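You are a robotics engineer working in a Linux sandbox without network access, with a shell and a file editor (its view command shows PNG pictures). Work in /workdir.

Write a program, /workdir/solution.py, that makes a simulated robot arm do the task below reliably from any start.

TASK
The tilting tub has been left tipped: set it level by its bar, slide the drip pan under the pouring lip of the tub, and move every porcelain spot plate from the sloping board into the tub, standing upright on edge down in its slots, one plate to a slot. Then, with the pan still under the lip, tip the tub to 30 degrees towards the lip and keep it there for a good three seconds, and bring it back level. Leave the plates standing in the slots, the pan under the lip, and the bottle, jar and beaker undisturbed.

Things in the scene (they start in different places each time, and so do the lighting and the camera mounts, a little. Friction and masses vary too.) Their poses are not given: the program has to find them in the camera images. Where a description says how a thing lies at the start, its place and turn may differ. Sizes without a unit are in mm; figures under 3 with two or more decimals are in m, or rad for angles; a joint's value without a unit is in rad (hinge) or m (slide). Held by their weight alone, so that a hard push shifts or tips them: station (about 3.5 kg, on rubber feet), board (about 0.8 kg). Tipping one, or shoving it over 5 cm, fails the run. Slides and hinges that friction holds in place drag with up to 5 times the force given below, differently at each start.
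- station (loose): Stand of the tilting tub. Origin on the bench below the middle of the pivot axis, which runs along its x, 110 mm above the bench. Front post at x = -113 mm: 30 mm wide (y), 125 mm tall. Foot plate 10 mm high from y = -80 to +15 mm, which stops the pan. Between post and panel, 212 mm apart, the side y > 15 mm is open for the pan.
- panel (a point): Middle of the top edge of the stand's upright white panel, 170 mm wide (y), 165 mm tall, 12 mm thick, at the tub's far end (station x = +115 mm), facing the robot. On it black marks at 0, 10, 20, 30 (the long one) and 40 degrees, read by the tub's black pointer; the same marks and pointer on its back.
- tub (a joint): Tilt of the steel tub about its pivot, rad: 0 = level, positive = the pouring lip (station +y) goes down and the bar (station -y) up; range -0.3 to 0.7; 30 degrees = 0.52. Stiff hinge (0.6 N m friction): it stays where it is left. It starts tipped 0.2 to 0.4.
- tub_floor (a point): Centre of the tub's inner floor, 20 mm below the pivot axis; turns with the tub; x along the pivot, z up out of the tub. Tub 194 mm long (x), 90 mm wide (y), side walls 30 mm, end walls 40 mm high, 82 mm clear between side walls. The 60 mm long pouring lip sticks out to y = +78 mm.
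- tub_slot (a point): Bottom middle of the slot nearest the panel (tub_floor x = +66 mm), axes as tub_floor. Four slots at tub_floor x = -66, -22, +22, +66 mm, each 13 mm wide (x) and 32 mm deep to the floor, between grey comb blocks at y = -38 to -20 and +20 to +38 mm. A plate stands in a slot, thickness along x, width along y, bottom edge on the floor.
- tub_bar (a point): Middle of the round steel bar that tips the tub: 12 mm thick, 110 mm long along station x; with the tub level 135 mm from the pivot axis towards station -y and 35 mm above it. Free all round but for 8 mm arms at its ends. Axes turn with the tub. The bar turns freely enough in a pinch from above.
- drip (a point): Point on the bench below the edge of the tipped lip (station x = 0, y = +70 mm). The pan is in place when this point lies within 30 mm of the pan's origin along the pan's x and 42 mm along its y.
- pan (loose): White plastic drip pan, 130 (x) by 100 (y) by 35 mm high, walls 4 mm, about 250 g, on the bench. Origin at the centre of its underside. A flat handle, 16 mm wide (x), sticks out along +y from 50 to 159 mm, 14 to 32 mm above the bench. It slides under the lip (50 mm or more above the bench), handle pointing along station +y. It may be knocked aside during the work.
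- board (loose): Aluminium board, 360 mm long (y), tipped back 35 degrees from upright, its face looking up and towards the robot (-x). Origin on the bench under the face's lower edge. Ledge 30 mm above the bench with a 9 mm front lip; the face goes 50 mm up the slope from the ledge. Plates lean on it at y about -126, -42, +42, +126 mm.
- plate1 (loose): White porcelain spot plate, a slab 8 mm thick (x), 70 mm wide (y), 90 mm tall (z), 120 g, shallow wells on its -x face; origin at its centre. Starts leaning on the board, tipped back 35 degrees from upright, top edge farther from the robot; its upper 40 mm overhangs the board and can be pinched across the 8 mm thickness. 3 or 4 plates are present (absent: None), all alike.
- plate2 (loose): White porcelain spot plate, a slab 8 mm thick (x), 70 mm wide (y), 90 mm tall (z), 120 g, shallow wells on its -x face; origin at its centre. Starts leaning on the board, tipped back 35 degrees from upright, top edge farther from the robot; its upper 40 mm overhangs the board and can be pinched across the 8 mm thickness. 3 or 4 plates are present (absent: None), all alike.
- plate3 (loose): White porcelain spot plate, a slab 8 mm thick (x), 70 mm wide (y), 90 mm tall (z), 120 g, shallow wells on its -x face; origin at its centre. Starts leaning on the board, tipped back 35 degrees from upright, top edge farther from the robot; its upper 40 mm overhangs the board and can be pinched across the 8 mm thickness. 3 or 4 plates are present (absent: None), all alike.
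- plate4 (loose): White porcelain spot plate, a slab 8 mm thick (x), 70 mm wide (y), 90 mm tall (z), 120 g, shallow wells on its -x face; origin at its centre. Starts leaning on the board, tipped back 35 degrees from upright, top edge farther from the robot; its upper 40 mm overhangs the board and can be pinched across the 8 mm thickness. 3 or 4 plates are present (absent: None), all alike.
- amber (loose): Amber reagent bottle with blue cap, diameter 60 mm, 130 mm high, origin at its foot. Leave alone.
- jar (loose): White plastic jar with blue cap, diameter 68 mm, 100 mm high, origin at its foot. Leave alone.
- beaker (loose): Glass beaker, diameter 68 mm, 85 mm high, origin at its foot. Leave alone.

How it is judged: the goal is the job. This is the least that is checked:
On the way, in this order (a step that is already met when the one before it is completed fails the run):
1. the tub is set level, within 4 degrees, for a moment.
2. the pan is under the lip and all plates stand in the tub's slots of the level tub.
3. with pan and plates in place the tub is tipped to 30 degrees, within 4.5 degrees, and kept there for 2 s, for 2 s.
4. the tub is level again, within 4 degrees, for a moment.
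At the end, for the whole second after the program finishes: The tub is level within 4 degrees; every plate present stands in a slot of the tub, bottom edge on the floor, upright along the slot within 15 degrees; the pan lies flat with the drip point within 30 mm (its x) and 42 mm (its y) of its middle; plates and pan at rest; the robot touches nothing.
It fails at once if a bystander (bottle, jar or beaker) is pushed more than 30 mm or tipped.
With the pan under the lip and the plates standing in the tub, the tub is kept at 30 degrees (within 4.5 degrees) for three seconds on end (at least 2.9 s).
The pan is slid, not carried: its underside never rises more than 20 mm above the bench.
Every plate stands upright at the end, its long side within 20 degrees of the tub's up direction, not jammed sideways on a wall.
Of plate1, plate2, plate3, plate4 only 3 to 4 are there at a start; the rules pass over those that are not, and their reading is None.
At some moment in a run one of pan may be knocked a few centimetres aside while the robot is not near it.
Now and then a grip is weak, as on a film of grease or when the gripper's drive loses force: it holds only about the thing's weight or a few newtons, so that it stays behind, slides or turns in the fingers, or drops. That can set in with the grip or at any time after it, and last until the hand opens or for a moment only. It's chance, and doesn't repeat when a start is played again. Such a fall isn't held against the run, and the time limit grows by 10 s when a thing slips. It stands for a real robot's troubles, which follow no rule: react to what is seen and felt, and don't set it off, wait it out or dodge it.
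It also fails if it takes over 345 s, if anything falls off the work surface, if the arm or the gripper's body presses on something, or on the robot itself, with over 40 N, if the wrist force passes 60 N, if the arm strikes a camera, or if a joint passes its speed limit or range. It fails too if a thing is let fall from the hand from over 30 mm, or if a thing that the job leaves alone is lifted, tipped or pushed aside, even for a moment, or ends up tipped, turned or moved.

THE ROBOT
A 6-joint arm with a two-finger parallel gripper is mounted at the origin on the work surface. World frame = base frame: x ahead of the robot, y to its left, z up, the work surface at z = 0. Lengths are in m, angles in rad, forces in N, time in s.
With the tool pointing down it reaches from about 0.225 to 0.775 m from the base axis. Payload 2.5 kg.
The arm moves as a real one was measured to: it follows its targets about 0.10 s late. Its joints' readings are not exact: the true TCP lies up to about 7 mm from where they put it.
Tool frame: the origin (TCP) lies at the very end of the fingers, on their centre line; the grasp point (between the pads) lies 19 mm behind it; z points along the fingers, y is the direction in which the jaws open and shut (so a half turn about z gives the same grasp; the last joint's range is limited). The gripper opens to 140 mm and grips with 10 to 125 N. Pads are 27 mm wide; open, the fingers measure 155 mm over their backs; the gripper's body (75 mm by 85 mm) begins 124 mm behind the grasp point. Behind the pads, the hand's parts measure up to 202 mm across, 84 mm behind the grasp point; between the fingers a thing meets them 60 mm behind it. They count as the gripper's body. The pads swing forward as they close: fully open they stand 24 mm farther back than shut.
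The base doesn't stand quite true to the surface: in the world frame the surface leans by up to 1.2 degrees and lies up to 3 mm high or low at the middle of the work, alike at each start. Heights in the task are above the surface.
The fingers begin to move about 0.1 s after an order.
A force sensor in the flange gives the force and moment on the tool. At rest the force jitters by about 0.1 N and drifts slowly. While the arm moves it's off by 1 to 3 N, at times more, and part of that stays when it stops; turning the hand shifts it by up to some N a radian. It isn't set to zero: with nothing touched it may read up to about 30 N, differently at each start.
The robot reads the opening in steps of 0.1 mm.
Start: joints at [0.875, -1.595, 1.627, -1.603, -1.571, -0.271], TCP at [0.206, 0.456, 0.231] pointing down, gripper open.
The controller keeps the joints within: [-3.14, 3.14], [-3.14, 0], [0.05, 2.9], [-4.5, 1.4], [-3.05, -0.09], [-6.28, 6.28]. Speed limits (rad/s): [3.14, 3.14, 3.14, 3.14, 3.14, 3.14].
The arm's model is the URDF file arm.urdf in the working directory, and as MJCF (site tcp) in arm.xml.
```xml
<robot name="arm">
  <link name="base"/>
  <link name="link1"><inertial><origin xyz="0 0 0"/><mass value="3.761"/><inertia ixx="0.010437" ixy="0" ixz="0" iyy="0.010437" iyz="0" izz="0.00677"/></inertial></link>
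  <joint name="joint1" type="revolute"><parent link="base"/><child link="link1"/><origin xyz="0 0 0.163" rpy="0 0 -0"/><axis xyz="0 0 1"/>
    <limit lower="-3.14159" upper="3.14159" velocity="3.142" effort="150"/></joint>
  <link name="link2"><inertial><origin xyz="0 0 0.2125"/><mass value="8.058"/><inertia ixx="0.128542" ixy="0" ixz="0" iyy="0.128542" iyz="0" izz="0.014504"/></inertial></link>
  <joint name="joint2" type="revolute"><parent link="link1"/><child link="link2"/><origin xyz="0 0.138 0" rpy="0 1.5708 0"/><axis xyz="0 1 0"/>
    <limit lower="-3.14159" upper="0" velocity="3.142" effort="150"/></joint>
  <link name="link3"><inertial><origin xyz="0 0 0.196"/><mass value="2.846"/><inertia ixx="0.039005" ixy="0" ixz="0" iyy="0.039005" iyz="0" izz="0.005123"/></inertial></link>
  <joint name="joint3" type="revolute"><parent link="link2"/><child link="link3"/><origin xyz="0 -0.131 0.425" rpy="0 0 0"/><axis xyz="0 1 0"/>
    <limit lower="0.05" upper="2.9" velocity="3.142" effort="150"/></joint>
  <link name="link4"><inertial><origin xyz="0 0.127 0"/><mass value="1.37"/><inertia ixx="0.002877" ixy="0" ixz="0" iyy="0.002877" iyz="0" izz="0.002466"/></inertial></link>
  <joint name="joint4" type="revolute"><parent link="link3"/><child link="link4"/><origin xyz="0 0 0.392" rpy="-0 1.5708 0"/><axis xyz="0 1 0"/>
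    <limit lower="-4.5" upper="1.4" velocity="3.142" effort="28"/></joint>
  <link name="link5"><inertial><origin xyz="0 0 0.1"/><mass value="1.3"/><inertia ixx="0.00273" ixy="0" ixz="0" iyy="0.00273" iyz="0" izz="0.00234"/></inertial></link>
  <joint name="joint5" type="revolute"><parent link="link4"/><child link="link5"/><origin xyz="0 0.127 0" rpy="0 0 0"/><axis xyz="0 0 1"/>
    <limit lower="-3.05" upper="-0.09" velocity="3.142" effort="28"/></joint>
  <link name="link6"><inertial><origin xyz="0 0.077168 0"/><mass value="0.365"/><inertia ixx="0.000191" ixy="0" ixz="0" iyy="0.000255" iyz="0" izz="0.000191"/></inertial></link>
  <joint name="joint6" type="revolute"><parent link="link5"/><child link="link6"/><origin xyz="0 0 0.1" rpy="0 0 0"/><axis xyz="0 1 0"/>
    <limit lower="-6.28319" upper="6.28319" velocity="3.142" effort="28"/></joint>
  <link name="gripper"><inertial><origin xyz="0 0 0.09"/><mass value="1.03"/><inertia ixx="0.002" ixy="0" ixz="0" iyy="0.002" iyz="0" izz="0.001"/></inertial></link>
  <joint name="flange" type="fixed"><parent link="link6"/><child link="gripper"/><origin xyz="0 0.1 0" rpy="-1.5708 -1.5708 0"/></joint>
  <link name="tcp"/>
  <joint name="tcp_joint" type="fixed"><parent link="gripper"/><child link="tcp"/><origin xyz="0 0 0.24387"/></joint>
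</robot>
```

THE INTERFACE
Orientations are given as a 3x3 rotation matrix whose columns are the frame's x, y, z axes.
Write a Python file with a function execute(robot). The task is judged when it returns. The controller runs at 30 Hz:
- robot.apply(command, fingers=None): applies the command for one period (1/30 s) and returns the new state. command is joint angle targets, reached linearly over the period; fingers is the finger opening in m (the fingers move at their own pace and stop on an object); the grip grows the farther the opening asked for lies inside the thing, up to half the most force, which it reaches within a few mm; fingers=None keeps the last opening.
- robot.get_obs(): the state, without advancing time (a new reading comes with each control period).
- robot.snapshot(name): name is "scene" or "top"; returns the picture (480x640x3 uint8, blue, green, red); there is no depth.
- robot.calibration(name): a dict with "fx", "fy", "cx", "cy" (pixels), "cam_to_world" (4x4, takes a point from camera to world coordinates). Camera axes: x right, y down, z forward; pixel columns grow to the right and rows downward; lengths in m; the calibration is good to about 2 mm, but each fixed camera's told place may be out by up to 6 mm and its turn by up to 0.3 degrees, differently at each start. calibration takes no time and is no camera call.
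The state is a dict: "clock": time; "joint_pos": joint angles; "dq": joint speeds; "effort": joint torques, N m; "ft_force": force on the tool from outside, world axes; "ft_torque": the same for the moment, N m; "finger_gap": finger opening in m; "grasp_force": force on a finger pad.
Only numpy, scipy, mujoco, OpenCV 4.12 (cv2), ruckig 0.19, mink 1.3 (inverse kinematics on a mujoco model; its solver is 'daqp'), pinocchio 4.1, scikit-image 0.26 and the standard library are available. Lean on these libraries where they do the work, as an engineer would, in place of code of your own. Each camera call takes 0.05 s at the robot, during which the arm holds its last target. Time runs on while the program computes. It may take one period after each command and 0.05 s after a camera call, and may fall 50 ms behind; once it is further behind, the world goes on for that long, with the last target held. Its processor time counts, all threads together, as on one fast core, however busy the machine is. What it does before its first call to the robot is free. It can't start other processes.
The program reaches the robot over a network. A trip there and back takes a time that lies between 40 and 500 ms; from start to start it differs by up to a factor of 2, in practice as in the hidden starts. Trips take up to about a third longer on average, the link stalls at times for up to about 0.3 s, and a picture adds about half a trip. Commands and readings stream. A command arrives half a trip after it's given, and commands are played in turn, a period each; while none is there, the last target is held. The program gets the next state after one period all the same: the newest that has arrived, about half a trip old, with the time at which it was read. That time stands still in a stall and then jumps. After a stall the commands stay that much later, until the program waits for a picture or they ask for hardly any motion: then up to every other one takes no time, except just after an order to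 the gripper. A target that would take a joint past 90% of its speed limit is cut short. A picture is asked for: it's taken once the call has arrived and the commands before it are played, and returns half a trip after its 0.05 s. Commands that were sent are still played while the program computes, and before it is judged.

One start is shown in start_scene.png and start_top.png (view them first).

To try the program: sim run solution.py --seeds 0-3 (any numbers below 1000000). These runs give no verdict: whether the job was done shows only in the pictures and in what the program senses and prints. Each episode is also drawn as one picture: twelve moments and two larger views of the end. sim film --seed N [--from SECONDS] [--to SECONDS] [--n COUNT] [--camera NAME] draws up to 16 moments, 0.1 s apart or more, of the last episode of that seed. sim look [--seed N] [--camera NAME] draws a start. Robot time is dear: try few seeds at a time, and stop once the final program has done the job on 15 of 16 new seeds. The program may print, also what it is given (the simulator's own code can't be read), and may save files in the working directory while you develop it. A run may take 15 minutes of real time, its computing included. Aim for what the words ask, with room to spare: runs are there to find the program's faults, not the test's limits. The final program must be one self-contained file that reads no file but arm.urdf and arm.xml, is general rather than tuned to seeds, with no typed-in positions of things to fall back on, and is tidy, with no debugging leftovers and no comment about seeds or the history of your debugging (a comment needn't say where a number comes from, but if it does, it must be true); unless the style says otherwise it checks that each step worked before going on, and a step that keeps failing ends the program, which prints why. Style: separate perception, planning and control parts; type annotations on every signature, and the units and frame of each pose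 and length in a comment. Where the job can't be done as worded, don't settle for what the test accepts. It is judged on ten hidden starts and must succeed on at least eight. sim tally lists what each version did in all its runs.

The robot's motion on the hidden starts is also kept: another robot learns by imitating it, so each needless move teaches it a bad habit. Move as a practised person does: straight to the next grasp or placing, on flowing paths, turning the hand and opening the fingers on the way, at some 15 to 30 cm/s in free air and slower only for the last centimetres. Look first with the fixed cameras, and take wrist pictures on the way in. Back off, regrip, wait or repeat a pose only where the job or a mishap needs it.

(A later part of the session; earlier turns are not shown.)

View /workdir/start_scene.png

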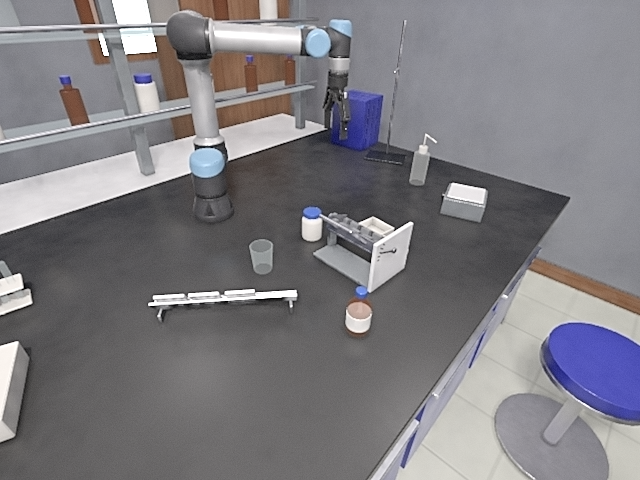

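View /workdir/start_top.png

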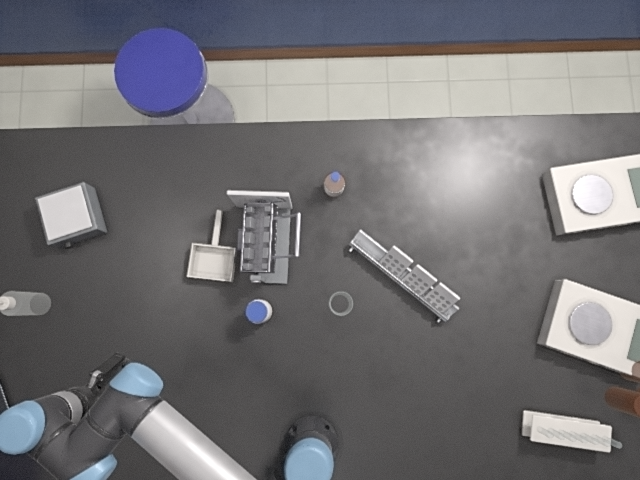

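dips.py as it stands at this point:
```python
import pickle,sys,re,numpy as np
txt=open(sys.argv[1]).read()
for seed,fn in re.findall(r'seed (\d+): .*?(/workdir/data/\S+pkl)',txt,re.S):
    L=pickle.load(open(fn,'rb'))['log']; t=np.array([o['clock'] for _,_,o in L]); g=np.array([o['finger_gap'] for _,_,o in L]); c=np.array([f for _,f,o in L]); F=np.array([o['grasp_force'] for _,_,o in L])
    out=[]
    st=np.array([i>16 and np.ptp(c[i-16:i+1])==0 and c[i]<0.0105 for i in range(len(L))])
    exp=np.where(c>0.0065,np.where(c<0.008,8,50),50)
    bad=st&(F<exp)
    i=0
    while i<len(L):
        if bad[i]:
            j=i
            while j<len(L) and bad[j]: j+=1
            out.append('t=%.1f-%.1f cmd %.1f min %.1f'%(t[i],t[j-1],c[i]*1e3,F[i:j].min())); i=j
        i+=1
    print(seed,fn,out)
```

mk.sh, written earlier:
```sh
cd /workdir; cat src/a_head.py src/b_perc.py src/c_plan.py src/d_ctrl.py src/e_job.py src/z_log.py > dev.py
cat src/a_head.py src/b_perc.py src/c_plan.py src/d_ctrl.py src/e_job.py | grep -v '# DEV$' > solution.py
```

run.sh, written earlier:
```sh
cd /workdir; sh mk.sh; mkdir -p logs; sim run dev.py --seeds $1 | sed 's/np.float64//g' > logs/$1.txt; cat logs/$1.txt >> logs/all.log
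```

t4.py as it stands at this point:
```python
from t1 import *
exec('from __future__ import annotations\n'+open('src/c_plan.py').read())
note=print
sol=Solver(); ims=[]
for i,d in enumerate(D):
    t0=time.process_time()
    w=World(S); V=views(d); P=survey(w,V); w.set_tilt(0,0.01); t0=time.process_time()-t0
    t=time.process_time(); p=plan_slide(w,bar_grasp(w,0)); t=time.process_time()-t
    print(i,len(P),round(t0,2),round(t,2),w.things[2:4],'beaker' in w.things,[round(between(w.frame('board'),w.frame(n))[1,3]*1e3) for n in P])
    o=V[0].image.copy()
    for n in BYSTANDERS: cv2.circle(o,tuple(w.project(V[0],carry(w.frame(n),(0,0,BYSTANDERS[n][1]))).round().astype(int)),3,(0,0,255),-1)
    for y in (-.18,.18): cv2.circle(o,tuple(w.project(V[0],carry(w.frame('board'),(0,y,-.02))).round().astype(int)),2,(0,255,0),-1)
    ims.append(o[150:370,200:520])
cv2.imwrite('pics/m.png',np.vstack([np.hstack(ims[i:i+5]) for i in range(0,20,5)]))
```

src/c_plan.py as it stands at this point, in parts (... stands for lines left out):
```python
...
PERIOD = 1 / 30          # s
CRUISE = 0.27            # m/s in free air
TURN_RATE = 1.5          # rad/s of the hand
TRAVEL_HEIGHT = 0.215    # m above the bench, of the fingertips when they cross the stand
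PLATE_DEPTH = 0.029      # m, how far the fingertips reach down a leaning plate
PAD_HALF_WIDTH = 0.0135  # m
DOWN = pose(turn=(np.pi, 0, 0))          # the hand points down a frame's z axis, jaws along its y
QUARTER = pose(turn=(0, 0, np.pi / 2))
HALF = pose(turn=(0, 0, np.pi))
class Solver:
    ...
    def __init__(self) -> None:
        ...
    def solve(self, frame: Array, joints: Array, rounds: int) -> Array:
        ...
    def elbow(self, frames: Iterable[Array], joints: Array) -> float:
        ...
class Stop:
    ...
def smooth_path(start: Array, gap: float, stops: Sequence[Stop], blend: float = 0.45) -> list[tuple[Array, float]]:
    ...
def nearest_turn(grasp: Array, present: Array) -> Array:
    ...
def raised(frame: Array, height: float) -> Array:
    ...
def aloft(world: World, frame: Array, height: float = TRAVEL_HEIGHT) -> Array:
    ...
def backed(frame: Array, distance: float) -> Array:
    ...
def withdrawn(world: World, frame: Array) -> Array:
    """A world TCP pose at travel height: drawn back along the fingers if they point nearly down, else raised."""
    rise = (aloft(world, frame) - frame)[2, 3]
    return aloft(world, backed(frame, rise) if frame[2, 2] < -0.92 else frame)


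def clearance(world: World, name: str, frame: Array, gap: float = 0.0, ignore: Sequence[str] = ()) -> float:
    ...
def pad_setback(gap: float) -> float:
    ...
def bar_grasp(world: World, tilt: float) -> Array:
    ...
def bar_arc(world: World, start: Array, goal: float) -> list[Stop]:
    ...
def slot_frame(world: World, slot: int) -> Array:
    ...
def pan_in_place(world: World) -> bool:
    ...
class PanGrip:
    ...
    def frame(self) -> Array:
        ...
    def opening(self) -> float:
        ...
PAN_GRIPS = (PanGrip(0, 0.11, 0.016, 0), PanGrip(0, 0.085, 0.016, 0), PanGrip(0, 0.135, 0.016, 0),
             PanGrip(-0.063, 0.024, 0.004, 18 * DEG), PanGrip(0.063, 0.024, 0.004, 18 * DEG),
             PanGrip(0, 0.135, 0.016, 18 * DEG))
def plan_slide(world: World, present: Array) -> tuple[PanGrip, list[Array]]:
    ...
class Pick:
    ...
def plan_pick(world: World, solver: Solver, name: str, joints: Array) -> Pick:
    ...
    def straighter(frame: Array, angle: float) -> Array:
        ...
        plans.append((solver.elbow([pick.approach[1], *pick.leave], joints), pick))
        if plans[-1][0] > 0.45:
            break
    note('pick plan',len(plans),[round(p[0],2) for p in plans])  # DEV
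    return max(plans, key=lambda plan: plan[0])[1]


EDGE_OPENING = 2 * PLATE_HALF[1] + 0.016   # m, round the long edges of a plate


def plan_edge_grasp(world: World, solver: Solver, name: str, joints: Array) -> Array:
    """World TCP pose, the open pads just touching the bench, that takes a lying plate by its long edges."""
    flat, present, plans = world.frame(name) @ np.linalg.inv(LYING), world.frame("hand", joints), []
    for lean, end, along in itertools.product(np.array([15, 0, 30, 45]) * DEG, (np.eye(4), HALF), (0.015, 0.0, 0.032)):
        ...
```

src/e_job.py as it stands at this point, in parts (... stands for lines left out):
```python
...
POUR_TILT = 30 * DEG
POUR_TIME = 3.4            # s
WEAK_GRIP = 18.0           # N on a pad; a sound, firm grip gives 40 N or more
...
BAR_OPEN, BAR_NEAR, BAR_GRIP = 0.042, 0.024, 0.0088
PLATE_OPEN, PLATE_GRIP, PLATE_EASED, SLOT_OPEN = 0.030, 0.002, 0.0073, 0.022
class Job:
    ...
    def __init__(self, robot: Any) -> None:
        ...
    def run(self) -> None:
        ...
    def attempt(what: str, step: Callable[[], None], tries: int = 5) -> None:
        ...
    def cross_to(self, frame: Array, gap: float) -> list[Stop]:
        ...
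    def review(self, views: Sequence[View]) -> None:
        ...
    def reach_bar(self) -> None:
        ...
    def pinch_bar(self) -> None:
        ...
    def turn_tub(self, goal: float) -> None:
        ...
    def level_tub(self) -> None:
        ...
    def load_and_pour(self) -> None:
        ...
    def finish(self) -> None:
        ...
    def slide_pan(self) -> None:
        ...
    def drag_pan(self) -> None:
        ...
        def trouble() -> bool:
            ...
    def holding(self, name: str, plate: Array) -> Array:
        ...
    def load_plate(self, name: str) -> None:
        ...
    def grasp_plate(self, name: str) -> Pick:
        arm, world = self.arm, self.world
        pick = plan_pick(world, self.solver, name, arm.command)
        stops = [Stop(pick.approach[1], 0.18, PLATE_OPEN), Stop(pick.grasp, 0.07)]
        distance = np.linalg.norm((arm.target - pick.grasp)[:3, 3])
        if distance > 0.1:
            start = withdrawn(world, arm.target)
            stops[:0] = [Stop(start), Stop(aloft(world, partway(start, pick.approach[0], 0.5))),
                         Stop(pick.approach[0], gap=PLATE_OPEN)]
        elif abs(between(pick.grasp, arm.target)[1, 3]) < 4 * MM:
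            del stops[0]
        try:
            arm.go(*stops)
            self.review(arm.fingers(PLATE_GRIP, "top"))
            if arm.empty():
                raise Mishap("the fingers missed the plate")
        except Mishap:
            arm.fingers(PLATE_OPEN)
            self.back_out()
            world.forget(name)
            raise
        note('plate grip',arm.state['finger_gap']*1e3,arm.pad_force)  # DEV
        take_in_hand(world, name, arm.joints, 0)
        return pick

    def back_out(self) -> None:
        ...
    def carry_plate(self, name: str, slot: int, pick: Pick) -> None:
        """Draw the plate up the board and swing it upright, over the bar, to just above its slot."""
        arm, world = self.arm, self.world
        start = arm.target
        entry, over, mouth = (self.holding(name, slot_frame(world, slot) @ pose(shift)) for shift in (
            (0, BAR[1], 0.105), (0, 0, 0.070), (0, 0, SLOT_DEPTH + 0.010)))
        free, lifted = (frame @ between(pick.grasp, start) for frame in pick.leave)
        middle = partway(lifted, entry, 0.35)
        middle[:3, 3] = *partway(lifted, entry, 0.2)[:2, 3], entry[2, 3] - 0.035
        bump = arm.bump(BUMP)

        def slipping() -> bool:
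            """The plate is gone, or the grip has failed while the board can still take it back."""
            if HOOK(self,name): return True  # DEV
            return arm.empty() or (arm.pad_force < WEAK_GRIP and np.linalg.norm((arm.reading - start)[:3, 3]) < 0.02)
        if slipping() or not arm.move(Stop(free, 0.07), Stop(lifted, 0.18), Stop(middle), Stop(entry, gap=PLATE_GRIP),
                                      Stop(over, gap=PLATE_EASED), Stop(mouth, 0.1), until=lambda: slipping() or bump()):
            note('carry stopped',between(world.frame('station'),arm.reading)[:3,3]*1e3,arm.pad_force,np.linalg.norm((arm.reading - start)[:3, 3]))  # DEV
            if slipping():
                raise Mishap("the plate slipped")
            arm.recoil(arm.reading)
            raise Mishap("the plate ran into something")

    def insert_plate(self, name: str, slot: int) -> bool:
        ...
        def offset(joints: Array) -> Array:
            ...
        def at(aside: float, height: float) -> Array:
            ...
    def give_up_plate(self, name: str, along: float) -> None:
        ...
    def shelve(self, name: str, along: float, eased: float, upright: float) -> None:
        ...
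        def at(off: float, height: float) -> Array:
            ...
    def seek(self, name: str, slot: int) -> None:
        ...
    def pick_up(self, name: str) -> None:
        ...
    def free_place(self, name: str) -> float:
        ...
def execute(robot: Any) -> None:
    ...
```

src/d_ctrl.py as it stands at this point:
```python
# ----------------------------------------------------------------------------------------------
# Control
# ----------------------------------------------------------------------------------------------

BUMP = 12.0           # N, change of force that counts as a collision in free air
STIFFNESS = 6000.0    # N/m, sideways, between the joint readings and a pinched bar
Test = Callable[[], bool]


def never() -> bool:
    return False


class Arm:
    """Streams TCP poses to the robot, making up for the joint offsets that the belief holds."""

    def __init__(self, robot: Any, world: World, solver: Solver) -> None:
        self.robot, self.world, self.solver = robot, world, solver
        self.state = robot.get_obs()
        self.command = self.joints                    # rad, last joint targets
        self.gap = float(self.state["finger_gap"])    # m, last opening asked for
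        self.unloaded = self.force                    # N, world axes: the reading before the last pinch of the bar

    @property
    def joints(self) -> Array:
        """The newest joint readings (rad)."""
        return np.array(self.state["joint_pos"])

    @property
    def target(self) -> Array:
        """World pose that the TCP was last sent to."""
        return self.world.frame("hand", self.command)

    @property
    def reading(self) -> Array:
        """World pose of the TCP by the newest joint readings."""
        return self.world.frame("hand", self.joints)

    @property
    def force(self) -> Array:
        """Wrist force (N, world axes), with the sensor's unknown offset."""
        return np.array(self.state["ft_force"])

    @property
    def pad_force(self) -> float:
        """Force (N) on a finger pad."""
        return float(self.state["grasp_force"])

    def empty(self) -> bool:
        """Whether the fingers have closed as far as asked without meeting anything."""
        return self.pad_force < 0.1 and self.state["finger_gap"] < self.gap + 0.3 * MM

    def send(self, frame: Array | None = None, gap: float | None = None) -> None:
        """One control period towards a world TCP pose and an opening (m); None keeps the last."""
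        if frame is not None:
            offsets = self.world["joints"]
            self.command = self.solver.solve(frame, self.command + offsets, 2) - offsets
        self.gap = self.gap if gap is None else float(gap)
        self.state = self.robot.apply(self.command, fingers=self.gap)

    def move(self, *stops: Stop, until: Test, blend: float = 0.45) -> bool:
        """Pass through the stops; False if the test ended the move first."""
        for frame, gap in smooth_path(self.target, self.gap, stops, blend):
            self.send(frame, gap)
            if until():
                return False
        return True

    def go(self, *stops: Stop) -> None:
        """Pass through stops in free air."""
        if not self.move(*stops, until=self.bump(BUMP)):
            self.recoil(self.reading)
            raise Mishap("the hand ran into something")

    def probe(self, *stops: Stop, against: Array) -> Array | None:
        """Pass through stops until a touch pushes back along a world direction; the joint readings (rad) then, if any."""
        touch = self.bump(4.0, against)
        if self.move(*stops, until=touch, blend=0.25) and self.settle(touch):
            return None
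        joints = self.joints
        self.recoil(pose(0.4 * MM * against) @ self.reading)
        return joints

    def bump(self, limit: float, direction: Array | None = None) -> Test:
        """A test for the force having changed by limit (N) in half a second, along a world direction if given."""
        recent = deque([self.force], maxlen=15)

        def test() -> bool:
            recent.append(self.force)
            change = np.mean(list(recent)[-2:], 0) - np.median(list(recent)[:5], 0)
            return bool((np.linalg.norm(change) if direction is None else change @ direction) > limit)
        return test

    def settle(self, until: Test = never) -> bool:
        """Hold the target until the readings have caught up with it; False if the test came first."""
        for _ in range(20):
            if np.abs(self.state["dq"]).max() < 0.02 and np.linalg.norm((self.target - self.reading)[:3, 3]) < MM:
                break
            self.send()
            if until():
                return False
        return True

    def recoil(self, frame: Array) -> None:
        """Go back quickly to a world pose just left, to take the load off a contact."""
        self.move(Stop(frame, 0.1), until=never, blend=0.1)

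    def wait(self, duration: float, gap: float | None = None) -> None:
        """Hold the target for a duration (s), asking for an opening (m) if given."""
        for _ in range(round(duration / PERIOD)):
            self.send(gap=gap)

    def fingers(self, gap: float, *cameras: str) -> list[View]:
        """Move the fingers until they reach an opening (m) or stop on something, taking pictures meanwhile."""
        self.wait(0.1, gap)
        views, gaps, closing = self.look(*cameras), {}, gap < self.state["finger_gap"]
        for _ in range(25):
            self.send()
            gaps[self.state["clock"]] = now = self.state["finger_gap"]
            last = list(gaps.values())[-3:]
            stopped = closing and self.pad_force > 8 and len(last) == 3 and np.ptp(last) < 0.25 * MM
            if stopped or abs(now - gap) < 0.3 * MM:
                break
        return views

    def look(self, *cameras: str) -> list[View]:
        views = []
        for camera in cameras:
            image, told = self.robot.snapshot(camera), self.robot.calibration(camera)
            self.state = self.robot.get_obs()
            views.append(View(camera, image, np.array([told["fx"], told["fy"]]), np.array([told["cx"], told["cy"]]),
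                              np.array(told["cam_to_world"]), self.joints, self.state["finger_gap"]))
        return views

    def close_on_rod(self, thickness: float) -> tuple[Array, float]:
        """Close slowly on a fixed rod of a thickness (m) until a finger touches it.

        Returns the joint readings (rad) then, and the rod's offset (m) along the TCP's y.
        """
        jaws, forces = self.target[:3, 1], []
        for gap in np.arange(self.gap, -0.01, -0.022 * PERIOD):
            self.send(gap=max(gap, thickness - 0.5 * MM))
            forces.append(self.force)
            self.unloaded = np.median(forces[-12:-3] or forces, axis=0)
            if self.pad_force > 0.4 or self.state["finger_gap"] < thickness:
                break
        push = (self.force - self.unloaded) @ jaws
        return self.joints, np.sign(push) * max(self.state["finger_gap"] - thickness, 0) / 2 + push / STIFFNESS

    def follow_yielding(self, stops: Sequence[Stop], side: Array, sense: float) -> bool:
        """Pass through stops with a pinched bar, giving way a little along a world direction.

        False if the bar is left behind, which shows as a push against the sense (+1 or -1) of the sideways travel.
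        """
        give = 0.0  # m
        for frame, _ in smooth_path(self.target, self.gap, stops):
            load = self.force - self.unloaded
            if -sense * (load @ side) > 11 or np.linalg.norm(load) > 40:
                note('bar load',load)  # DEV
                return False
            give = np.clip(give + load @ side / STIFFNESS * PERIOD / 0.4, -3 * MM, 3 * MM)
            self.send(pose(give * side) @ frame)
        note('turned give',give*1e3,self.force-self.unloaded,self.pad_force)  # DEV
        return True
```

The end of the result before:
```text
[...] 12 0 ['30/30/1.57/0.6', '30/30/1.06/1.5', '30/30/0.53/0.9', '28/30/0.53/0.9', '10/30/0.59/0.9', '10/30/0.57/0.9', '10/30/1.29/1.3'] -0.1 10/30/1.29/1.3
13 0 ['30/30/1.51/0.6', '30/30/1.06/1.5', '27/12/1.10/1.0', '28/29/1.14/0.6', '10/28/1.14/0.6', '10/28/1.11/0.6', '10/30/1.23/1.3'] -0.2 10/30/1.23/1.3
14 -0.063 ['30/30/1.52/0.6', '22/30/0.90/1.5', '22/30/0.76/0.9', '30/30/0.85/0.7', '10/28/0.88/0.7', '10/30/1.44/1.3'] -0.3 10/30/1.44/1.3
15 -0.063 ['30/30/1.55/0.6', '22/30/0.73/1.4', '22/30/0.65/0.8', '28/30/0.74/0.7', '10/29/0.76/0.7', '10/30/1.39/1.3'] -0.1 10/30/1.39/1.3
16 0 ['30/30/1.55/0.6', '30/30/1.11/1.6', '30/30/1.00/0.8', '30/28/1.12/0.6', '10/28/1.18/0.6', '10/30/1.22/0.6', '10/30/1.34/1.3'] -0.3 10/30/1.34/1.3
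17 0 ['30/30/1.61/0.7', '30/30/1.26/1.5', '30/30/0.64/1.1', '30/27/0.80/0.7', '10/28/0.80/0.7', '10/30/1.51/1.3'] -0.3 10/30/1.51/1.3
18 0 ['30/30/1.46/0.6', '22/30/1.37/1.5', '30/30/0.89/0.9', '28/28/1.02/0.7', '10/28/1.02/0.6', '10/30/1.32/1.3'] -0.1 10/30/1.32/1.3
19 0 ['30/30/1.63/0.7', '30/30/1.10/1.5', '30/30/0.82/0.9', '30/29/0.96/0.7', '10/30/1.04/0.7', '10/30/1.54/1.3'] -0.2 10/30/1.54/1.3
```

```bash
cd /workdir; python - <<'E'
s=open('src/c_plan.py').read()
s=s.replace("backed(frame, rise) if","backed(frame, min(rise, 0.1)) if")
s=s.replace('''EDGE_OPENING = 2''','''def plan_carry(lifted: Array, entry: Array) -> Array:
    """World TCP pose between leaving the board and crossing the bar: the nearer the bar, the steeper the climb."""
    room = np.clip(np.linalg.norm((entry - lifted)[:2, 3]) / 0.15 - 1, 0, 1)
    middle = partway(lifted, entry, 0.5 - 0.15 * room)
    middle[:3, 3] = *partway(lifted, entry, 0.2 * room)[:2, 3], entry[2, 3] - 0.010 - 0.025 * room
    return middle


EDGE_OPENING = 2''')
open('src/c_plan.py','w').write(s)
s=open('src/e_job.py').read()
s=s.replace('''        middle = partway(lifted, entry, 0.35)
        middle[:3, 3] = *partway(lifted, entry, 0.2)[:2, 3], entry[2, 3] - 0.035
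        bump = arm.bump(BUMP)
''','''        middle, bump = plan_carry(lifted, entry), arm.bump(BUMP)
''')
open('src/e_job.py','w').write(s)
s=open('src/d_ctrl.py').read()
s=s.replace('''            offsets = self.world["joints"]
            self.command = self.solver.solve(frame, self.command + offsets, 2) - offsets
''','''            present = self.command + self.world["joints"]
            step = self.solver.solve(frame, present, 2) - present
            self.command = self.command + step / max(1.0, np.abs(step).max() / (JOINT_SPEED * PERIOD))
''').replace("Test = ","JOINT_SPEED = 2.4     # rad/s, the most that is asked of a joint\nTest = ")
open('src/d_ctrl.py','w').write(s)
E
export OMP_NUM_THREADS=1 OPENBLAS_NUM_THREADS=1; python dry.py | sed -n '4p;5p;7p;8p;14p'; sh run.sh 4-7;  grep -v -e 'pick plan' -e 'plate grip' -e drawn logs/4-7.txt | cut -c1-130; python dips.py logs/4-7.txt
```

```text
seed 4: stopped at 0.00 s: the program stopped with an error, or used up its computing time (0.0 s)
  peaks (forces smoothed over 0.04 s; joint_speed as a share of its limit): {'wrist_N': 0.0, 'joint_speed': 0.0}
  printed:
    Traceback (most recent call last):
      File "/workdir/dev.py", line 1142
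        def settle(self, until: JOINT_SPEED = 2.4     # rad/s, the most that is asked of a joint
                                              ^^^^^^^^^^^^^^^^^^^^^^^^^^^^^^^^^^^^^^^^^^^^^^^^^^
    SyntaxError: invalid syntax. Perhaps you forgot a comma?
seed 5: stopped at 0.00 s: the program stopped with an error, or used up its computing time (0.0 s)
  peaks (forces smoothed over 0.04 s; joint_speed as a share of its limit): {'wrist_N': 0.0, 'joint_speed': 0.0}
  printed:
    Traceback (most recent call last):
      File "/workdir/dev.py", line 1142
        def settle(self, until: JOINT_SPEED = 2.4     # rad/s, the most that is asked of a joint
                                              ^^^^^^^^^^^^^^^^^^^^^^^^^^^^^^^^^^^^^^^^^^^^^^^^^^
    SyntaxError: invalid syntax. Perhaps you forgot a comma?
seed 6: stopped at 0.00 s: the program stopped with an error, or used up its computing time (0.0 s)
  peaks (forces smoothed over 0.04 s; joint_speed as a share of its limit): {'wrist_N': 0.0, 'joint_speed': 0.0}
  printed:
    Traceback (most recent call last):
      File "/workdir/dev.py", line 1142
        def settle(self, until: JOINT_SPEED = 2.4     # rad/s, the most that is asked of a joint
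                                              ^^^^^^^^^^^^^^^^^^^^^^^^^^^^^^^^^^^^^^^^^^^^^^^^^^
    SyntaxError: invalid syntax. Perhaps you forgot a comma?
seed 7: stopped at 0.00 s: the program stopped with an error, or used up its computing time (0.0 s)
  peaks (forces smoothed over 0.04 s; joint_speed as a share of its limit): {'wrist_N': 0.0, 'joint_speed': 0.0}
  printed:
    Traceback (most recent call last):
      File "/workdir/dev.py", line 1142
        def settle(self, until: JOINT_SPEED = 2.4     # rad/s, the most that is asked of a joint
                                              ^^^^^^^^^^^^^^^^^^^^^^^^^^^^^^^^^^^^^^^^^^^^^^^^^^
    SyntaxError: invalid syntax. Perhaps you forgot a comma?
4 run
Traceback (most recent call last):
  File "/workdir/dry.py", line 3, in <module>
    exec(''.join(open(f'src/{n}.py').read() for n in('a_head','b_perc','c_plan','d_ctrl','e_job')))
    ~~~~^^^^^^^^^^^^^^^^^^^^^^^^^^^^^^^^^^^^^^^^^^^^^^^^^^^^^^^^^^^^^^^^^^^^^^^^^^^^^^^^^^^^^^^^^^^
  File "<string>", line 1142
    def settle(self, until: JOINT_SPEED = 2.4     # rad/s, the most that is asked of a joint
                                          ^^^^^^^^^^^^^^^^^^^^^^^^^^^^^^^^^^^^^^^^^^^^^^^^^^
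SyntaxError: invalid syntax. Perhaps you forgot a comma?
```

```bash
cd /workdir; python - <<'E'
s=open('src/d_ctrl.py').read()
s=s.replace("until: JOINT_SPEED = 2.4     # rad/s, the most that is asked of a joint\nTest = ","until: Test = ")
open('src/d_ctrl.py','w').write(s)
E
sed -i 's/sh mk.sh;/sh mk.sh; python -c "import dev, solution" || exit 1;/' run.sh
export OMP_NUM_THREADS=1 OPENBLAS_NUM_THREADS=1; python dry.py | sed -n '4p;5p;7p;8p;14p'; sh run.sh 4-7;  grep -v -e 'pick plan' -e 'plate grip' -e drawn logs/4-7.txt | cut -c1-130; python dips.py logs/4-7.txt; wc -l solution.py
```

```text
3 0 ['30/30/1.51/0.6', '30/30/1.21/1.6', '29/30/0.97/1.0', '30/28/1.01/0.7', '10/28/0.97/0.6', '10/30/1.39/1.3'] -0.2 10/30/1.39/1.3
4 -0.063 ['30/30/1.54/0.6', '22/30/0.64/1.5', '17/30/0.69/0.9', '28/28/0.83/0.7', '10/30/0.91/0.7', '10/30/1.39/1.3'] -0.1 10/30/1.39/1.3
6 0 ['30/30/1.56/0.6', '30/30/0.90/1.5', '27/30/0.99/1.1', '28/28/1.13/0.7', '10/30/1.14/0.6', '10/30/1.49/1.3'] -0.3 10/30/1.49/1.3
7 -0.063 ['30/30/1.48/0.6', '22/30/0.79/1.5', '18/30/0.57/1.0', '25/30/0.56/0.9', '10/30/0.60/0.9', '8/30/1.25/1.9'] -3.3 8/30/1.25/1.9
13 0 ['30/30/1.51/0.6', '30/30/1.06/1.5', '24/30/1.10/0.9', '30/28/1.14/0.7', '10/30/1.14/0.6', '10/30/1.11/0.6', '10/30/1.23/1.3'] -0.2 10/30/1.23/1.3
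seed 4: ran (62.88 s, 2.02 s of it while the program computed)
  peaks (forces smoothed over 0.04 s; joint_speed as a share of its limit): {'wrist_N': 26.86, 'joint_speed': 0.49}
  printed:
    [0.4] ['plate2', 'plate1', 'plate0'] 19.282 ['station', 'tub', 'amber', 'jar', 'pan', 'board', 'plate0', 'plate1', 'plate2', '
    [7.0] bar aside 4.323 32.618
    [8.3] turned give 1.382 [-6.43 -2.2  10.88] 34.305
    [8.7]   refit ['station'] ['scene'] 0.846 153
    [8.7] station moved [0.16 0.84 0.16] tilt -0.09
    [9.1]   refit ['pan'] ['top'] 1.0 110
    [9.1] pan at [-171.59  236.27  -80.66]
    [9.1] slide plan 9.998 0 0.11 1 [-171.59  236.27] -80.651
    [12.5]   refit ['pan'] ['top', 'scene'] 0.983 116
    [20.9]   refit ['pan'] ['top'] 0.905 116
    [20.9] pan at [-5.24 77.92 -0.6 ]
    [20.9]   pinch pan [-1.85 -0.09 -1.56]
    [25.3] contact True 0.0 1.37 [1.06 1.73 1.52] 16.01
    [25.7]   refit ['plate1', 'plate0'] ['top'] 1.0 110
    [28.9]   refit ['pan'] ['top'] 0.914 116
    [28.9] pan at [-5.09 77.9  -0.54]
    [28.9]   refit ['plate2'] ['top'] 1.0 16
    [28.9]   slotted plate2 [-0.18 -0.   45.  ]
    [28.9]   pinch plate2 [-0.54 -0.52  0.25]
    [29.1] carry stopped [ -40.47 -312.56   83.7 ] 10.239 0.0
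    [31.2]   refit ['station'] ['top', 'scene'] 0.89 208
    [31.2] station moved [-0.09  0.49 -0.18] tilt -0.312
    [31.2]   refit ['plate1'] ['top', 'scene'] 1.0 44
    [31.2] MISHAP
    Trying to put a plate in the tub: the plate slipped.
    [32.3]   refit ['pan'] ['top'] 0.862 116
    [32.3] pan at [-5.49 77.78 -0.32]
    [37.2] contact False 0.0 -1.349 [0.66 1.75 1.35] 14.24
    [37.7]   refit ['plate0'] ['top'] 0.979 55
    [41.5]   refit ['pan'] ['top'] 0.81 116
    [41.5] pan at [-5.42 77.77 -0.26]
    [41.5]   refit ['plate1'] ['top'] 1.0 17
    [41.5]   slotted plate1 [ 0.62 -0.16 45.  ]
    [41.5]   pinch plate1 [ 0.13  0.11 -0.08]
    [46.7] contact False 0.0 -1.833 [0.57 1.83 1.34] 13.894
    [49.9]   refit ['pan'] ['top', 'scene'] 0.949 118
    [49.9] pan at [-5.68 77.56 -0.3 ]
    [49.9]   refit ['plate2'] ['top', 'scene'] 1.0 24
    [49.9]   refit ['plate1'] ['top', 'scene'] 1.0 32
    [49.9]   refit ['plate0'] ['top', 'scene'] 0.979 39
    [49.9]   slotted plate0 [-0.05  0.9  45.15]
    [49.9]   pinch plate0 [-0.01 -0.01  0.01]
    [51.5] bar aside -0.23 32.297
    [53.3] turned give 0.133 [  6.06   1.83 -15.99] 29.968
    [53.7]   refit ['station'] ['scene'] 0.918 159
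    [53.7] station moved [-0.25 -0.37  0.06] tilt 30.987
    [57.1]   refit ['station'] ['top', 'scene'] 0.939 181
    [57.1] station moved [ 0.07 -0.12 -0.04] tilt 30.988
    [57.1]   refit ['pan'] ['top', 'scene'] 0.914 133
    [57.1] pan at [-5.47 78.29 -0.32]
    [59.1] turned give 0.85 [-6.74  0.21  9.4 ] 33.81
    [59.4]   refit ['station'] ['scene'] 0.908 153
    [59.4] station moved [0.1  0.07 0.14] tilt -0.586
    [61.1]   refit ['station'] ['top', 'scene'] 0.957 199
    [61.1] station moved [-0.02  0.22 -0.19] tilt -1.403
    [61.1]   refit ['pan'] ['top', 'scene'] 0.94 118
    [61.1] pan at [-6.07 77.85 -0.32]
    [61.1]   refit ['plate2'] ['top', 'scene'] 1.0 37
    [61.1]   refit ['plate1'] ['top', 'scene'] 0.989 32
    [61.1]   refit ['plate0'] ['top', 'scene'] 1.0 39
    Done.
    /workdir/data/r_204500_635.pkl
seed 5: ran (73.52 s, 2.77 s of it while the program computed)
  peaks (forces smoothed over 0.04 s; joint_speed as a share of its limit): {'wrist_N': 28.78, 'joint_speed': 0.5}
  printed:
    [0.5] ['plate2', 'plate1', 'plate0'] 12.715 ['station', 'tub', 'amber', 'jar', 'pan', 'board', 'plate0', 'plate1', 'plate2', '
    [6.8] bar aside 5.512 33.215
    [7.8] turned give 0.046 [-2.93  0.03  5.84] 34.214
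    [8.2]   refit ['station'] ['scene'] 0.741 120
    [8.2] station moved [0.04 0.38 0.02] tilt 0.877
    [8.5]   refit ['pan'] ['top'] 1.0 110
    [8.5] pan at [-126.25  284.85  -77.38]
    [8.5] slide plan 9.998 0 0.11 1 [-126.25  284.85] -77.379
    [12.2]   refit ['pan'] ['top', 'scene'] 0.885 155
    [20.4]   refit ['pan'] ['top'] 0.877 114
    [20.4] pan at [-0.26 73.67  0.13]
    [20.4]   pinch pan [-0.31 -0.04 -0.27]
    [24.9] contact True 0.0 0.741 [1.07 1.91 1.66] 16.174
    [25.3]   refit ['plate1', 'plate0'] ['top'] 1.0 111
    [28.5]   refit ['pan'] ['top'] 0.0 112
    [28.5] pan at [44.62 68.12 -0.96]
    [28.5]   refit ['plate2'] ['top'] 1.0 17
    [28.5]   slotted plate2 [ 0.98 -0.2  44.99]
    [28.5]   pinch plate2 [ 0.01  0.01 -0.01]
    [29.3] carry stopped [   8.89 -328.81   83.04] 3.503 0.0
    [31.4]   refit ['station'] ['top', 'scene'] 0.866 161
    [31.4] station moved [-0.22  0.08 -0.02] tilt 0.66
    [31.4]   refit ['plate1'] ['top', 'scene'] 1.0 45
    [31.4] MISHAP
    Trying to put a plate in the tub: the plate slipped.
    [32.4]   refit ['pan'] ['top'] 1.0 88
    [32.4] pan at [44.84 68.21 -0.88]
    [37.2] contact True 0.0 1.351 [0.67 1.79 1.4 ] 15.838
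    [37.8]   refit ['plate0'] ['top'] 1.0 55
    [41.2]   refit ['pan'] ['top'] 1.0 88
    [41.2] pan at [44.81 68.21 -0.87]
    [41.2]   refit ['plate1'] ['top'] 1.0 17
    [41.2]   slotted plate1 [-0.44 -0.65 44.99]
    [41.2]   pinch plate1 [-0.32 -0.35  0.28]
    [46.0] contact True 0.0 1.312 [0.57 1.75 1.12] 15.356
    [46.4] slide plan 1.03 0 0.11 1 [44.7  68.15] -0.88
    [48.8]   refit ['pan'] ['top', 'scene'] 0.125 16
    [51.6]   refit ['station'] ['top', 'scene'] 0.862 156
    [51.6] station moved [-0.06  0.19 -0.04] tilt 0.787
    [51.6]   refit ['pan'] ['top', 'scene'] 0.95 107
    [51.6] pan at [44.69 68.19 -0.8 ]
    [51.6] MISHAP
    Trying to put the pan back: the pan has moved.
    [51.6] slide plan 1.069 0 0.11 1 [44.69 68.19] -0.796
    [54.5]   refit ['pan'] ['top', 'scene'] 0.125 16
    [61.0]   refit ['pan'] ['top', 'scene'] 0.883 135
    [61.0] pan at [ 0.42 73.03 -0.1 ]
    [61.0]   refit ['plate2'] ['top', 'scene'] 1.0 16
    [61.0]   refit ['plate1'] ['top', 'scene'] 0.93 35
    [61.0]   refit ['plate0'] ['top', 'scene'] 0.87 42
    [61.0]   slotted plate0 [ 0.58  0.65 45.07]
    [61.0]   pinch plate0 [-0.05 -0.04  0.06]
    [61.0]   pinch pan [ 0.12 -0.17  0.26]
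    [62.4] bar aside 0.749 32.093
    [64.2] turned give -0.006 [  3.86   1.14 -10.66] 30.177
    [64.6]   refit ['station'] ['scene'] 0.595 105
    [64.6] station moved [0.01 0.09 0.12] tilt 29.498
    [68.1]   refit ['station'] ['top', 'scene'] 0.795 125
    [68.1] station moved [ 0.05 -0.06 -0.05] tilt 29.469
    [68.1]   refit ['pan'] ['top', 'scene'] 0.863 149
    [68.1] pan at [ 0.39 73.11 -0.18]
    [70.0] turned give -0.306 [-3.61 -3.29  7.29] 33.182
    [70.4]   refit ['station'] ['scene'] 0.64 95
    [70.4] station moved [-0.04 -0.11 -0.  ] tilt 1.236
    [71.9]   refit ['station'] ['top', 'scene'] 0.817 147
    [71.9] station moved [-0.04  0.34 -0.12] tilt 1.021
    [71.9]   refit ['pan'] ['top', 'scene'] 0.876 135
    [71.9] pan at [ 0.29 73.21 -0.06]
    [71.9]   refit ['plate2'] ['top', 'scene'] 0.93 30
    [71.9]   refit ['plate1'] ['top', 'scene'] 0.93 35
    [71.9]   refit ['plate0'] ['top', 'scene'] 0.87 42
    Done.
    /workdir/data/r_204628_632.pkl
seed 6: ran (70.93 s, 2.67 s of it while the program computed)
  peaks (forces smoothed over 0.04 s; joint_speed as a share of its limit): {'wrist_N': 28.06, 'joint_speed': 0.47}
  printed:
    [0.4] ['plate2', 'plate1', 'plate0'] 22.189 ['station', 'tub', 'amber', 'jar', 'pan', 'board', 'plate0', 'plate1', 'plate2', '
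    [6.8] bar aside 2.379 33.81
    [8.2] turned give -0.743 [-6.48 -2.92 10.87] 35.891
    [8.5]   refit ['station'] ['scene'] 0.908 124
    [8.5] station moved [-0.03 -0.23 -0.05] tilt 1.002
    [8.9]   refit ['pan'] ['top'] 0.2 110
    [8.9] pan at [-32.3  307.71 -86.26]
    [8.9] slide plan 9.998 0 0.11 1 [-32.3  307.71] -86.259
    [13.2]   refit ['pan'] ['top', 'scene'] 0.404 159
    [16.7]   refit ['station'] ['top', 'scene'] 0.928 175
    [16.7] station moved [-0.09  1.02 -0.22] tilt 0.698
    [16.7]   refit ['pan'] ['top', 'scene'] 0.94 286
    [16.7] pan at [-33.67 311.89 -84.06]
    [16.7] MISHAP
    Trying to slide the pan: the pan has moved.
    [16.7] slide plan 9.998 0 0.11 1 [-33.67 311.89] -84.053
    [20.4]   refit ['pan'] ['top', 'scene'] 0.968 172
    [29.0]   refit ['pan'] ['top'] 0.948 116
    [29.0] pan at [-3.44 79.38  0.09]
    [29.0]   pinch pan [-1.91 -0.36 -1.63]
    [33.5] contact True 0.0 0.482 [1.01 1.81 1.5 ] 15.801
    [34.0]   refit ['plate1', 'plate0'] ['top'] 0.995 110
    [37.4]   refit ['pan'] ['top'] 0.966 116
    [37.4] pan at [-3.5  79.4   0.09]
    [37.4]   refit ['plate2'] ['top'] 1.0 16
    [37.4]   slotted plate2 [ 1.5  -0.01 44.99]
    [37.4]   pinch plate2 [ 0.25  0.33 -0.18]
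    [42.2] contact True 0.0 -0.022 [0.67 1.81 1.2 ] 14.67
    [42.6]   refit ['plate0'] ['top'] 0.979 55
    [46.3]   refit ['pan'] ['top'] 0.974 116
    [46.3] pan at [-3.63 79.44  0.09]
    [46.3]   refit ['plate1'] ['top'] 1.0 17
    [46.3]   slotted plate1 [ 0.09 -1.63 44.99]
    [46.3]   pinch plate1 [-0.08 -0.08  0.05]
    [46.5] carry stopped [-124.38 -424.05   83.74] 7.898 0.0
    [48.8]   refit ['station'] ['top', 'scene'] 0.867 180
    [48.8] station moved [0.03 0.08 0.05] tilt 0.386
    [48.8]   refit ['plate0'] ['top', 'scene'] 0.957 35
    [48.8] MISHAP
    Trying to put a plate in the tub: the plate slipped.
    [49.8]   refit ['pan'] ['top'] 0.974 116
    [49.8] pan at [-3.7  79.47  0.04]
    [55.0] contact True 0.0 -0.318 [0.56 1.94 1.23] 14.621
    [58.2]   refit ['pan'] ['top', 'scene'] 0.971 139
    [58.2] pan at [-3.67 79.39 -0.08]
    [58.2]   refit ['plate2'] ['top', 'scene'] 1.0 23
    [58.2]   refit ['plate1'] ['top', 'scene'] 1.0 34
    [58.2]   refit ['plate0'] ['top', 'scene'] 0.991 42
    [58.2]   slotted plate0 [ 0.62 -0.75 45.13]
    [58.2]   pinch plate0 [ 0.02  0.02 -0.01]
    [59.7] bar aside 0.54 32.473
    [61.5] turned give 0.873 [  6.63   3.37 -16.2 ] 30.127
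    [61.9]   refit ['station'] ['scene'] 0.762 133
    [61.9] station moved [-0.42 -0.17 -0.05] tilt 31.012
    [65.3]   refit ['station'] ['top', 'scene'] 0.91 156
    [65.3] station moved [ 0.05 -0.05 -0.07] tilt 31.177
    [65.3]   refit ['pan'] ['top', 'scene'] 0.966 154
    [65.3] pan at [-3.37 79.67  0.09]
    [67.2] turned give 0.706 [-7.75 -1.45 10.38] 34.012
    [67.6]   refit ['station'] ['scene'] 0.818 123
    [67.6] station moved [ 0.04  0.21 -0.05] tilt -0.143
    [69.3]   refit ['station'] ['top', 'scene'] 0.914 177
    [69.3] station moved [-0.    0.1  -0.01] tilt -0.115
    [69.3]   refit ['pan'] ['top', 'scene'] 0.974 139
    [69.3] pan at [-3.66 79.58  0.09]
    [69.3]   refit ['plate2'] ['top', 'scene'] 1.0 30
    [69.3]   refit ['plate1'] ['top', 'scene'] 1.0 34
    [69.3]   refit ['plate0'] ['top', 'scene'] 0.981 42
    Done.
    /workdir/data/r_204650_636.pkl
seed 7: ran (65.13 s, 2.9 s of it while the program computed)
  peaks (forces smoothed over 0.04 s; joint_speed as a share of its limit): {'wrist_N': 23.22, 'joint_speed': 0.57}
  printed:
    [0.4] ['plate2', 'plate1', 'plate0'] 16.048 ['station', 'tub', 'amber', 'jar', 'pan', 'board', 'plate0', 'plate1', 'plate2', '
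    [6.4] bar aside 5.352 32.686
    [7.5] turned give 0.353 [-3.77 -0.06  8.37] 34.094
    [7.9]   refit ['station'] ['scene'] 0.93 161
    [7.9] station moved [-0.01 -0.12  0.05] tilt 1.409
    [8.2]   refit ['pan'] ['top'] 0.973 110
    [8.2] pan at [-121.75  158.08  -93.77]
    [8.2] slide plan 8.167 -0.063 0.024 13 [-121.75  158.08] -93.765
    [11.8]   refit ['pan'] ['top', 'scene'] 1.0 73
    [19.8]   refit ['pan'] ['top'] 0.139 108
    [19.8] pan at [-55.41  87.04   7.45]
    [19.8]   pinch pan [0. 0. 0.]
    [25.4] contact True 0.0 1.128 [2.87 1.87 1.86] 15.107
    [25.8]   refit ['plate1', 'plate0'] ['top'] 1.0 110
    [29.3]   refit ['pan'] ['top'] 0.983 118
    [29.3] pan at [-55.53  87.04   7.44]
    [29.3]   refit ['plate2'] ['top'] 1.0 16
    [29.3]   slotted plate2 [-3.35  0.03 44.94]
    [29.3]   pinch plate2 [-2.33  0.34 -1.73]
    [33.9] contact True 0.0 0.974 [0.84 1.85 1.15] 15.702
    [34.3]   refit ['plate0'] ['top'] 1.0 55
    [38.3]   refit ['pan'] ['top'] 0.983 118
    [38.3] pan at [-55.56  86.92   7.45]
    [38.3]   refit ['plate1'] ['top'] 1.0 17
    [38.3]   slotted plate1 [ 1.07 -3.06 44.98]
    [38.3]   pinch plate1 [ 0.08 -0.05  0.06]
    [43.4] contact True 0.0 1.262 [0.71 1.94 1.2 ] 13.297
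    [44.1] slide plan 10.0 0 0.11 1 [-55.61  87.02] 7.434
    [46.5]   refit ['pan'] ['top', 'scene'] 0.772 29
    [52.8]   refit ['pan'] ['top', 'scene'] 0.992 126
    [52.8] pan at [ 0.65 73.82 -0.52]
    [52.8]   refit ['plate2'] ['top', 'scene'] 1.0 15
    [52.8]   refit ['plate1'] ['top', 'scene'] 1.0 34
    [52.8]   refit ['plate0'] ['top', 'scene'] 1.0 42
    [52.8]   slotted plate0 [ 1.16  0.22 45.1 ]
    [52.8]   pinch plate0 [ 0.11 -0.24  0.03]
    [52.8]   pinch pan [ 0.47 -0.61  1.11]
    [54.2] bar aside -0.233 30.758
    [56.0] turned give -0.84 [  4.93  -0.39 -12.26] 28.924
    [56.3]   refit ['station'] ['scene'] 0.686 156
    [56.3] station moved [-0.18 -0.04  0.01] tilt 29.809
    [59.8]   refit ['station'] ['top', 'scene'] 0.744 176
    [59.8] station moved [ 0.02  0.56 -0.17] tilt 29.895
    [59.8]   refit ['pan'] ['top', 'scene'] 0.972 149
    [59.8] pan at [ 0.07 73.42 -0.56]
    [61.6] turned give 0.805 [-4.81 -0.21 10.04] 32.014
    [62.0]   refit ['station'] ['scene'] 0.782 151
    [62.0] station moved [ 0.06 -0.11  0.16] tilt 1.336
    [63.5]   refit ['station'] ['top', 'scene'] 0.849 191
    [63.5] station moved [-0.04  0.61 -0.13] tilt 1.206
    [63.5]   refit ['pan'] ['top', 'scene'] 0.984 126
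    [63.5] pan at [ 0.14 73.49 -0.53]
    [63.5]   refit ['plate2'] ['top', 'scene'] 1.0 23
    [63.5]   refit ['plate1'] ['top', 'scene'] 1.0 32
    [63.5]   refit ['plate0'] ['top', 'scene'] 1.0 39
    Done.
    /workdir/data/r_204513_633.pkl
4 run
4 /workdir/data/r_204500_635.pkl ['t=7.0-8.4 cmd 8.8 min 32.6', 't=22.1-22.2 cmd 2.0 min 9.4', 't=29.2-29.4 cmd 2.0 min 7.0', 't=51.7-59.2 cmd 8.8 min 29.9']
5 /workdir/data/r_204628_632.pkl ['t=7.0-7.9 cmd 8.8 min 33.2', 't=62.6-70.1 cmd 8.8 min 30.1']
6 /workdir/data/r_204650_636.pkl ['t=7.0-8.3 cmd 8.8 min 33.8', 't=46.6-46.8 cmd 2.0 min 4.8', 't=59.9-67.3 cmd 8.8 min 30.1']
7 /workdir/data/r_204513_633.pkl ['t=6.7-7.7 cmd 8.8 min 32.8', 't=13.3-15.2 cmd 0.0 min 44.5', 't=54.4-61.7 cmd 8.8 min 28.7']
1607 solution.py
```

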